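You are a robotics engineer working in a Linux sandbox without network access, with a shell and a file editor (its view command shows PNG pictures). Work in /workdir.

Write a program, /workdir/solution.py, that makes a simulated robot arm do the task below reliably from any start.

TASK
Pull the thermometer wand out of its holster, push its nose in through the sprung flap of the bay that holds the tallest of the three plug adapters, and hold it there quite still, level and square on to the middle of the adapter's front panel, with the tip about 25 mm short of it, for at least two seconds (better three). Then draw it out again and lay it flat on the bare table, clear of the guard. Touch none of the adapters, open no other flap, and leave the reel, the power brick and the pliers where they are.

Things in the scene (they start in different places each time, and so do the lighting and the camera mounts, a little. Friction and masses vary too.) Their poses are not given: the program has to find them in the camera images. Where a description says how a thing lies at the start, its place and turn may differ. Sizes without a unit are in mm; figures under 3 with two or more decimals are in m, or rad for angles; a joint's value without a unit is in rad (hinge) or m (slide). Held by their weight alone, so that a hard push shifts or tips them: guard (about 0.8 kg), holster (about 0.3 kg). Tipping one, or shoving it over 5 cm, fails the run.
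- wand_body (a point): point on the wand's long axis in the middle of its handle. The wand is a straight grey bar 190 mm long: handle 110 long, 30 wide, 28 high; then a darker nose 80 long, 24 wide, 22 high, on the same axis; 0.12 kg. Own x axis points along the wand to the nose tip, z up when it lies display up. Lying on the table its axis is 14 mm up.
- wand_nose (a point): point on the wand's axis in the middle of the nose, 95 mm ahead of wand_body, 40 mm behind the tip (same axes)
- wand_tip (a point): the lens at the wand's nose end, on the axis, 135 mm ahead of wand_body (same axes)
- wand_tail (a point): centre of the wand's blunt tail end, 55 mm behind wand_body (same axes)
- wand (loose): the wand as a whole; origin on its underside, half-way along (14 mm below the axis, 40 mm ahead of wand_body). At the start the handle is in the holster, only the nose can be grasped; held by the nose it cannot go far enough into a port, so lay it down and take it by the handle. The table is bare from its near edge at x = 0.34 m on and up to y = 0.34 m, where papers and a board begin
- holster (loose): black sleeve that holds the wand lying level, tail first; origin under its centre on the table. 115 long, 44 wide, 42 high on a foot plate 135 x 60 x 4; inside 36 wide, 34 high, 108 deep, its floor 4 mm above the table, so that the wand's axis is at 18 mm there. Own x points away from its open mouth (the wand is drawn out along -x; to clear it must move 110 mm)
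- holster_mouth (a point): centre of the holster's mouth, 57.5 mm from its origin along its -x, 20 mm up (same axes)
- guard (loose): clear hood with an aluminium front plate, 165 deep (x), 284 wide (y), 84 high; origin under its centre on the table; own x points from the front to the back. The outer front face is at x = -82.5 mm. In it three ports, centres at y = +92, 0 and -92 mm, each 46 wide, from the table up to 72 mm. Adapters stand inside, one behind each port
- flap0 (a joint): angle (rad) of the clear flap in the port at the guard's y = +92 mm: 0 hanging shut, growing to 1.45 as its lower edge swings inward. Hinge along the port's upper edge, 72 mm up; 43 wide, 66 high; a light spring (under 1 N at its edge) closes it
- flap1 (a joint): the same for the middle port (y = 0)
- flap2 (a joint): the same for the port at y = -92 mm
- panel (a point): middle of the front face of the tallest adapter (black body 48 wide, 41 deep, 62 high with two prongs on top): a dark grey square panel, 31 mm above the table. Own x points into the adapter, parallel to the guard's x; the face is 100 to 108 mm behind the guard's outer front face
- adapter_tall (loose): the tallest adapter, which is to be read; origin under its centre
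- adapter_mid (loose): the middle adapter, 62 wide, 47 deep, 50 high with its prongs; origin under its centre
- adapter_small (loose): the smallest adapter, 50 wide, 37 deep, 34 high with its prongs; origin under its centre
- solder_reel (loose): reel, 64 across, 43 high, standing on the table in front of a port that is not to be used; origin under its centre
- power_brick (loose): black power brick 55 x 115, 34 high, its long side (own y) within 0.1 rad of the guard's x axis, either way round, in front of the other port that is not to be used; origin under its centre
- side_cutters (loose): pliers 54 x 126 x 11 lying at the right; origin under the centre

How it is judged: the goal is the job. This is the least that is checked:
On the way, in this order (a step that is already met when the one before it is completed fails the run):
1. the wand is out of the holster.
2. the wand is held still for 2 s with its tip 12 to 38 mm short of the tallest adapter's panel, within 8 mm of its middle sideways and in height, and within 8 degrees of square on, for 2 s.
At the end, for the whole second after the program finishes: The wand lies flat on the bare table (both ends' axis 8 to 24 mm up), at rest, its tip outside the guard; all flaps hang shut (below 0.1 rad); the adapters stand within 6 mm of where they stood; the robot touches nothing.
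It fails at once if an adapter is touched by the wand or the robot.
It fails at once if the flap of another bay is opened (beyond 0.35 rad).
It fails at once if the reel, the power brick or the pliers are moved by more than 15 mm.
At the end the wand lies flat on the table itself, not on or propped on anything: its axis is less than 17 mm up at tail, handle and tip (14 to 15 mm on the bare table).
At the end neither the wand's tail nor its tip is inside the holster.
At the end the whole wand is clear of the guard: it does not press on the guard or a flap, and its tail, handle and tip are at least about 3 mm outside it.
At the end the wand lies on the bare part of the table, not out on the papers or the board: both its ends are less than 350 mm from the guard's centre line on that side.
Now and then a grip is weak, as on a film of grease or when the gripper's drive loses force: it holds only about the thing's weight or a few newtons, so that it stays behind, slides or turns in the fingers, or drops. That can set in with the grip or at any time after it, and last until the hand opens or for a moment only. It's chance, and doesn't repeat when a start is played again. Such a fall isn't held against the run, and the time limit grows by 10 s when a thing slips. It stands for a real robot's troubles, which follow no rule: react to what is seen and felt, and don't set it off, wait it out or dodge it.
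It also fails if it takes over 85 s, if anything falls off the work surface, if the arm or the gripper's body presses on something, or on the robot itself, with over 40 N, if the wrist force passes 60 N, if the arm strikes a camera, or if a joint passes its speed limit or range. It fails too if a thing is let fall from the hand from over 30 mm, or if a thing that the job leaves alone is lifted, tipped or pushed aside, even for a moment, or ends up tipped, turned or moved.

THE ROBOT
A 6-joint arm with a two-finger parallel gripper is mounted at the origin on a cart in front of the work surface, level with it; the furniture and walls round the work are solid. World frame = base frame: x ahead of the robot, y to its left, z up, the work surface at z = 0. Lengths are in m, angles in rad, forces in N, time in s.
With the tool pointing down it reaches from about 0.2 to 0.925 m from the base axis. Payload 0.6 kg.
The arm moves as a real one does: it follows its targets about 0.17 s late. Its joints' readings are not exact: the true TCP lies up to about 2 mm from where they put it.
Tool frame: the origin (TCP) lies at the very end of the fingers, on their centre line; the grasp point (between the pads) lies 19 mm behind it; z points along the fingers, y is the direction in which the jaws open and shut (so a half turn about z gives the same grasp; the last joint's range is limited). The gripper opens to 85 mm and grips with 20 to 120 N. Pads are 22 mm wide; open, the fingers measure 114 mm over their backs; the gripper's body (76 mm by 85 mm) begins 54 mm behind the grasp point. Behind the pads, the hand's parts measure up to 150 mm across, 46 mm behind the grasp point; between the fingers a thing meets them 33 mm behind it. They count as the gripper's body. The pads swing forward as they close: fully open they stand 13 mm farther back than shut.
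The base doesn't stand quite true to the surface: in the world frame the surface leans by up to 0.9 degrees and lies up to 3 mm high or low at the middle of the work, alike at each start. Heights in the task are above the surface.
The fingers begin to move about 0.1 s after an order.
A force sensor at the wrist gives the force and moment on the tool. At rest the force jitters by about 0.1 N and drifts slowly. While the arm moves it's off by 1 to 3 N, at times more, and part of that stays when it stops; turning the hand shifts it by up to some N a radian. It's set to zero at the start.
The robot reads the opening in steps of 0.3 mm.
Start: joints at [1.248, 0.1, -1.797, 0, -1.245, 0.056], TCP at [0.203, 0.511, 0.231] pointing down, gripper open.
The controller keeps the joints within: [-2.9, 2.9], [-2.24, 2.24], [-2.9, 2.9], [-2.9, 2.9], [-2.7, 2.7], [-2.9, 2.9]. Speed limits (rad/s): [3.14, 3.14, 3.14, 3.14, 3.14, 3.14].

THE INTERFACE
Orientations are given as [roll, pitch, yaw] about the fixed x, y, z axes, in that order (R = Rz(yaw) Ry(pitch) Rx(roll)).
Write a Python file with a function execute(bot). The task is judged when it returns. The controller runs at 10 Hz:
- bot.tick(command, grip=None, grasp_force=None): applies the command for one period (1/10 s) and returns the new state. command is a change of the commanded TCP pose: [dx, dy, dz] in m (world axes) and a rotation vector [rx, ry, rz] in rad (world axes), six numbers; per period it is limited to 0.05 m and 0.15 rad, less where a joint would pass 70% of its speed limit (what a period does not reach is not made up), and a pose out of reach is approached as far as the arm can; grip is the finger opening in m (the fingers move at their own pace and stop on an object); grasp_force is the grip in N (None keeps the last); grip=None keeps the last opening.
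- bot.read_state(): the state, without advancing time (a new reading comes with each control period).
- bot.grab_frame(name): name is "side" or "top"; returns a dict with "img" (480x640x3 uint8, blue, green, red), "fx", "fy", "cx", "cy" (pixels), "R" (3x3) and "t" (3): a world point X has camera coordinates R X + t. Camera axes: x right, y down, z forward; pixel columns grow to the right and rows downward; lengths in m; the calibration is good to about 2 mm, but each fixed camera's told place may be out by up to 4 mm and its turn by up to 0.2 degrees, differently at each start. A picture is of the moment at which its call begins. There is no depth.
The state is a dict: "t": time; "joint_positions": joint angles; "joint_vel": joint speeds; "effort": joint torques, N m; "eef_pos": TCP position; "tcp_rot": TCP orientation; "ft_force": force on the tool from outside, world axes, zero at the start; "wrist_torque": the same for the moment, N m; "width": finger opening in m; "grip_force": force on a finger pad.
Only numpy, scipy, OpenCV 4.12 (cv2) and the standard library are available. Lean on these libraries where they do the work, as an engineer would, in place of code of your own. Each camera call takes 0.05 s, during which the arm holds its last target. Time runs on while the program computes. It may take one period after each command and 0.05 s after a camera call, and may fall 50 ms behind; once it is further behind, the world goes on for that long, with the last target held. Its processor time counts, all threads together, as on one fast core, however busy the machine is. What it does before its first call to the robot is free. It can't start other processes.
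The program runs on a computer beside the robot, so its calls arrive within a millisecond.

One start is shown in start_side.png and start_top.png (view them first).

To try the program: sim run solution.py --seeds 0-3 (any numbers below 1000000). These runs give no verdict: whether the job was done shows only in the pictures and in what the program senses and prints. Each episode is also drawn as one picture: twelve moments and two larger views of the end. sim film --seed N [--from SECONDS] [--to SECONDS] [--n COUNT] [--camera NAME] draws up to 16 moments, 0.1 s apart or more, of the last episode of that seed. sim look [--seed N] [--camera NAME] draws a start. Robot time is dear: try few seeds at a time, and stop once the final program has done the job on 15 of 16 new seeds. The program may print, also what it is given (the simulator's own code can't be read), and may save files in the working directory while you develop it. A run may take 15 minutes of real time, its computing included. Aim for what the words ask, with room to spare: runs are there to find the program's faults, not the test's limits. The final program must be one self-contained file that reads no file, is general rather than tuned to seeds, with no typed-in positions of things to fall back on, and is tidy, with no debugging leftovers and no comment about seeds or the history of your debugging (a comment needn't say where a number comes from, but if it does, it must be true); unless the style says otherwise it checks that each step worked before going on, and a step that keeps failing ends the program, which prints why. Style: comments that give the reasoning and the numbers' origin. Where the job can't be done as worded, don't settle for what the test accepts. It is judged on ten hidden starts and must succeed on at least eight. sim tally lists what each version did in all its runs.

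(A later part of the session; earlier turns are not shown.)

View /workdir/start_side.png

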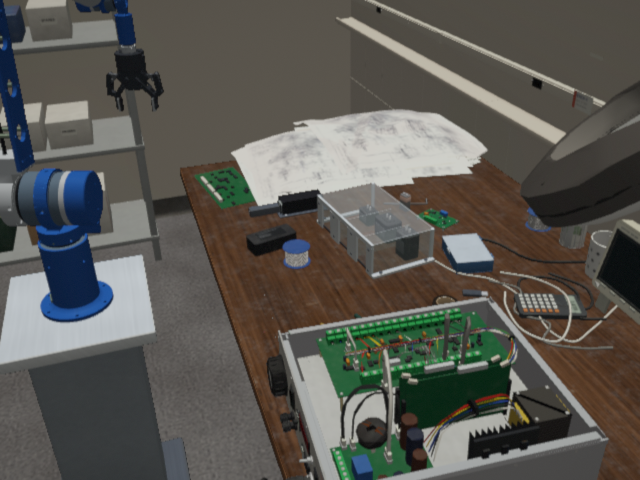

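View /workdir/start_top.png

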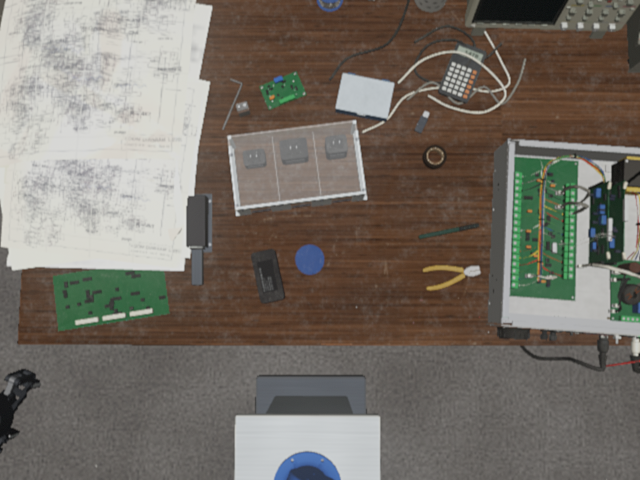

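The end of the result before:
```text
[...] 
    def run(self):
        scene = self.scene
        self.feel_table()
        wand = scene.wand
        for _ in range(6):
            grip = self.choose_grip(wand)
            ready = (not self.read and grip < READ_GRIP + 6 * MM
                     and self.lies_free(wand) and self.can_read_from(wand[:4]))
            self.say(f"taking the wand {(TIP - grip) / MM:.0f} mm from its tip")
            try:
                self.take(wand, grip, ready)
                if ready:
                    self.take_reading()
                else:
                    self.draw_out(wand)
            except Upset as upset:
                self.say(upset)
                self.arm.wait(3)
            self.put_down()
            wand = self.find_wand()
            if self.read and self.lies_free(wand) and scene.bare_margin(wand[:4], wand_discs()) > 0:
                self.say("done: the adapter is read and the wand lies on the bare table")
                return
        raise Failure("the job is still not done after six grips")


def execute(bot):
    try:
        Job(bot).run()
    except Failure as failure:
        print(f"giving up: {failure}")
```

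```bash
cd /workdir && ls; ls data | head -30; ls data | wc -l; cat hooks.py; cat hv.py; cat lk.py; cat mock.py | head -60; cat cap*.py 2>/dev/null | head -30
```

```text
cap.py
data
dev.py
e1.py
e10.py
e11.py
e12.py
e2.py
e3.py
e4.py
e5.py
e6.py
e7.py
e8.py
e9.py
ed.py
exp1.py
exp2.py
fa.py
fault.py
fb.py
fc.py
hooks.py
hv.py
lk.py
m.txt
mk.sh
mock.py
p1.py
pics
solution.py
start_side.png
start_top.png
t1.py
t2.py
t3.py
t4.py
t5.py
tk.py
v2.py
v3.py
view.py
vis.py
worst
a.png
b.png
cap_1799222939672118065.pkl
cap_1799222939689438767.pkl
cap_1799222955447783828.pkl
cap_1799222955831930381.pkl
cap_1799222956337324407.pkl
cap_1799222956669689118.pkl
cap_1799222960557387170.pkl
cap_1799222961103588377.pkl
cap_1799222961414214202.pkl
cap_1799222962337395248.pkl
cap_1799222965258916212.pkl
cap_1799222965787676073.pkl
cap_1799224484427091536.pkl
cap_1799224484635206903.pkl
cap_1799224484662549357.pkl
cap_1799224484817654073.pkl
cap_1799224488954850118.pkl
cap_1799224489154471563.pkl
cap_1799224489187534790.pkl
cap_1799224489438365681.pkl
cap_1799224493623816255.pkl
cap_1799224493738991932.pkl
cap_1799224493958287826.pkl
cap_1799224494153886877.pkl
cap_1799224498225519774.pkl
cap_1799224498443593369.pkl
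cap_1799224498559985112.pkl
cap_1799224499011947466.pkl
107

# ---- development logging
import pickle, time
np.set_printoptions(precision=1,suppress=True,linewidth=200)
LOG={'ticks':[],'looks':[],'finds':[],'frames':[]}
class Spy:
    def __init__(s,b): s.b=b
    def read_state(s): return s.b.read_state()
    def grab_frame(s,n):
        f=s.b.grab_frame(n); LOG['frames'].append((n,LOG['ticks'][-1]['t'] if LOG['ticks'] else 0,f)); return f
    def tick(s,*a,**k):
        st=s.b.tick(*a,**k); LOG['ticks'].append(st); return st
_fh=Scene.find_held_wand
def fh(self,top,side,held,grip,ip):
    r=_fh(self,top,side,held,grip,ip); LOG['looks'].append((len(LOG['frames'])-2,held,grip,r))
    print('      look %.1f'%LOG['ticks'][-1]['t'],'%.2f'%r[0],r[1]*[1e3,1e3,1e3,57.3],'tipup %.1f'%(1e3*(r[1][2]-(TIP-grip)*r[1][3])),"tailup %.1f"%(1e3*(r[1][2]-(TAIL-grip)*r[1][3])),"est",JOB.estimate*1e3,'F %.0f'%LOG['ticks'][-1]['grip_force']); return r
Scene.find_held_wand=fh
_fw=Scene.find_wand
def fw(self,top,side):
    r=_fw(self,top,side); print('      found',r*[1e3,1e3,1e3,57.3,57.3],'clear %.0f bare %.0f'%(1e3*self.clearance(r[:4],wand_discs()),1e3*self.bare_margin(r[:4],wand_discs())),'holster',(self.holster-H0)*[1e3,1e3,1e3,57.3,57.3]); return r
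Scene.find_wand=fw
def execute(bot):
    global JOB,H0
    name='/workdir/data/run_%d.pkl'%(time.time_ns()%10**9); print(name)
    try:
        JOB=Job(Spy(bot)); H0=JOB.scene.holster.copy(); JOB.run()
    except Failure as f: print('giving up',f)
    finally: pickle.dump(LOG,open(name,'wb'))
import pickle,glob,numpy as np,solution as S,cv2,sys
fs=sorted(glob.glob('data/cap*.pkl')); rows=[]
for k in map(int,sys.argv[1:]):
    st,f,_=pickle.load(open(fs[k],'rb')); sc=S.Scene(f['top'],f['side']); row=[]
    for n,v in(('top',sc.top),('side',sc.side)):
        c=v.project(S.place(sc.holster,[-.04,0,.02])).astype(int)-60
        im=cv2.resize((255*(f[n]['img'][c[1]:c[1]+120,c[0]:c[0]+120]/255)**.7).astype(np.uint8),None,fx=4,fy=4,interpolation=cv2.INTER_CUBIC)
        o=S.Outline(v,None,sc.holster,[S.HOLSTERED_NOSE,S.SLEEVE,S.FOOT])
        for q in v.project(S.place(sc.holster,o.points)): cv2.circle(im,tuple(np.round((q-c+.5)*4-.5).astype(int)),1,(0,0,255),-1)
        row.append(im)
    rows.append(np.vstack(row)); print(sc.holster)
cv2.imwrite('data/b.png',np.hstack(rows))
import pickle,sys,numpy as np,cv2,solution as S
rows=[]
for a in sys.argv[1:]:
    fn,i=a.split(':'); L=pickle.load(open(f'data/run_{fn}.pkl','rb')); F=L['frames']
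    sc=S.Scene(F[0][2],F[1][2]); k,held,grip,_=L['looks'][int(i)]
    top,side=S.View(F[k][2],sc.top),S.View(F[k+1][2],sc.side)
    got=[]; O=S.Outline
    class O2(O):
        def __init__(s,*a,**k): O.__init__(s,*a,**k); got.append(s)
    S.Outline=O2; sc_,v,_=sc.find_held_wand(top,side,held,grip,S.local(sc.port,S.place(held,[S.TIP-grip,0,0]))[0]>.03); S.Outline=O
    print(sc_,v*1e3)
    p=S.moved(held,*v[:3]);p[4]=v[3];p=S.moved(p,-grip); row=[]
    for o in got[-2:]:
        c=o.view.project(S.place(p,[.04,0,0])).astype(int)-[55,55]
        for im in((255*(o.view.raw/255)**.7),np.dstack([np.nan_to_num(o.image*160+40,nan=n) for n in (120,0,0)])):
            im=cv2.resize(np.clip(im[c[1]:c[1]+110,c[0]:c[0]+110],0,255).astype(np.uint8),None,fx=4.5,fy=4.5,interpolation=cv2.INTER_CUBIC)
            for q in o.view.project(S.place(p,o.points)): cv2.circle(im,tuple(np.round((q-c+.5)*4.5-.5).astype(int)),1,(0,0,255),-1)
            row.append(im)
    rows.append(np.hstack(row))
cv2.imwrite('data/a.png',np.vstack(rows))
import pickle,glob,numpy as np,solution as S,io,contextlib,sys
from scipy.spatial.transform import Rotation as Ro
np.set_printoptions(precision=0,suppress=True,linewidth=200)
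class Bot:
    def __init__(s,st,f): s.st=dict(st); s.f=f; s.job=None; s.log=[];s.path=[]; s.g=.085
    def read_state(s): return s.st
    def grab_frame(s,n): return s.f[n]
    def tick(s,c,grip=None,grasp_force=None):
        st=dict(s.st); st['t']+=.1; p=st['eef_pos']+c[:3]; st['eef_pos']=p
        st['tcp_rot']=(Ro.from_rotvec(c[3:])*Ro.from_euler('xyz',st['tcp_rot'])).as_euler('xyz')
        st['ft_force']=np.array([0,0,max(0,-p[2])*1e4]); j=s.job
        hold=grip==0 and len(j.touches)==2 and p[2]<.2 and (st['width']>.02)
        st['width']=.028 if hold else grip; st['grip_force']=55*hold; s.st=st
        j.arm.state=st; h=j.held()
        d=S.hand_discs() if not hold else np.r_[S.hand_discs(),S.wand_discs(j.estimate[2])]
        s.n=getattr(s,'n',0)+1 if hold else 0
        if s.n<=4: d=S.hand_discs()
        if hold: s.wand=S.moved(h,-j.estimate[2])
        free=not hold or not j.scene.sheathed(s.wand) and S.distance(j.scene.guard,S.GUARD,S.place(s.wand,[S.TIP,0,0]))>.008 and p[2]>.0
        s.log.append((j.scene.clearances(h[:4],d if free or j.reading==0 and S.local(j.scene.guard,p)[1]>.15 else S.hand_discs(),False).min(),abs(S.wrist_angle(p[0],p[1],j.arm.target[3])),hold,j.reading,p[2],S.place(s.wand,[S.BALANCE,0,0])[0] if hold else 1,np.linalg.norm(c[:3]),np.linalg.norm(c[3:]),st['t']))
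        if s.n>4: s.path.append(S.place(s.wand,[S.TIP,0,0]))
        return st
sc_={};IM=[]
import cv2,time
_cs=S.Job.choose_site;TS=[]
def cs(s):
    t=time.process_time(); r=_cs(s); TS.append(time.process_time()-t); return r
S.Job.choose_site=cs
def pic(b,laid,k):
    v=b.job.scene.top; im=b.f['top']['img'].copy()
    for w in laid:
        for sh in S.WAND: cv2.polylines(im,[cv2.convexHull(np.int32(np.round(v.project(S.place(w,sh)))))],True,(0,255,255))
    for p in b.path: cv2.circle(im,tuple(np.int32(v.project(p))),0,(0,0,255))
    im=im[150:380,140:450].copy(); cv2.putText(im,str(k),(5,15),0,.5,(255,0,0),2); return im

r0=S.require
def rq(s,l,w): sc_.setdefault(w,[]).append(s); r0(s,l,w)
S.require=rq
S.Job.views=lambda s:(0,0)
S.Scene.find_held_wand=lambda s,a,b,h,g,i:(1,np.zeros(4),S.moved(h,-g))
for k,fn in enumerate(sorted(glob.glob('data/cap*.pkl'))):
    st,f,_=pickle.load(open(fn,'rb')); b=Bot(st,f); laid=[]
    def fw(s,a,c): w=b.wand.copy(); w[2]=.014; laid.append(w); return w
    S.Scene.find_wand=fw; o=io.StringIO()
    try:
        with contextlib.redirect_stdout(o): b.job=S.Job(b); b.job.run()
    except S.Failure as e: print(k,'FAIL',e,o.getvalue()); continue
    IM.append(pic(b,laid,k))
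    L=np.array(b.log,float); sc=b.job.scene; H=L[:,2]>0
    print(k,'| t %.0f'%b.st['t'],'clr empty %.0f (t%.0f) held %.0f (t%.0f)'%(1e3*L[~H,0].min(),L[~H,8][L[~H,0].argmin()],1e3*L[H,0].min(),L[H,8][L[H,0].argmin()]),'wrist %.2f'%L[:,1].max(),'nosez %.0f'%(1e3*L[H&(L[:,8]<19),4].max()),'com %.0f'%(1e3*L[:,5].min()),'rate %.3f %.2f'%(L[:,6].max(),L[:,7].max()),len(laid),'bare',np.array([1e3*sc.bare_margin(w[:4],S.wand_discs()) for w in laid]),'edge %.0f'%(sc.edge*1e3),'hol',sc.holster[[0,1,3]]*[1e3,1e3,57])
print({w:(round(min(v),2),round(max(v),2)) for w,v in sc_.items()})
print(max(TS)); IM+=[IM[0]*0]*6; cv2.imwrite('data/a.png',np.vstack([np.hstack(IM[i:i+6]) for i in range(0,42,6)]))
import pickle, numpy as np, os, glob
def execute(bot):
    s=bot.read_state()
    f={n:bot.grab_frame(n) for n in("top","side")}
    f2={n:bot.grab_frame(n) for n in("top","side")}
    k=len(glob.glob('/workdir/data/cap*.pkl'))
    import time
    pickle.dump((s,f,f2),open('/workdir/data/cap_%d.pkl'%(time.time_ns()),'wb'))
    print(s)
    for n in f: print(n,{k:v for k,v in f[n].items() if k!='img'}, -np.array(f[n]['R']).T@f[n]['t'])
```

```bash
cd /workdir && cp solution.py v13.py && mkdir -p data/old && sim run cap.py --seeds 2008 >/dev/null; sim run cap.py --seeds 2009 > /dev/null; ls data/cap* | wc -l; python hv.py 92 93; cat ed.py
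```

View /workdir/data/b.png

```text
94
adapters from the left: small, tall, mid; panel 102.7 mm in, +0.4 mm aside
[0.50821033 0.34098232 0.         0.15600822 0.        ]
adapters from the left: small, mid, tall; panel 103.9 mm in, -3.2 mm aside
[0.50796288 0.33655669 0.         0.0651453  0.        ]
s=open('/workdir/solution.py').read()
def R(a,b):
    global s
    assert s.count(a)==1,(a,s.count(a)); s=s.replace(a,b)
def B(a,b,new):
    global s
    assert s.count(a)==1,(a,s.count(a)); i=s.index(a); j=s.index(b,i); s=s[:i]+new+s[j:]
def W(): open('/workdir/solution.py','w').write(s)
```

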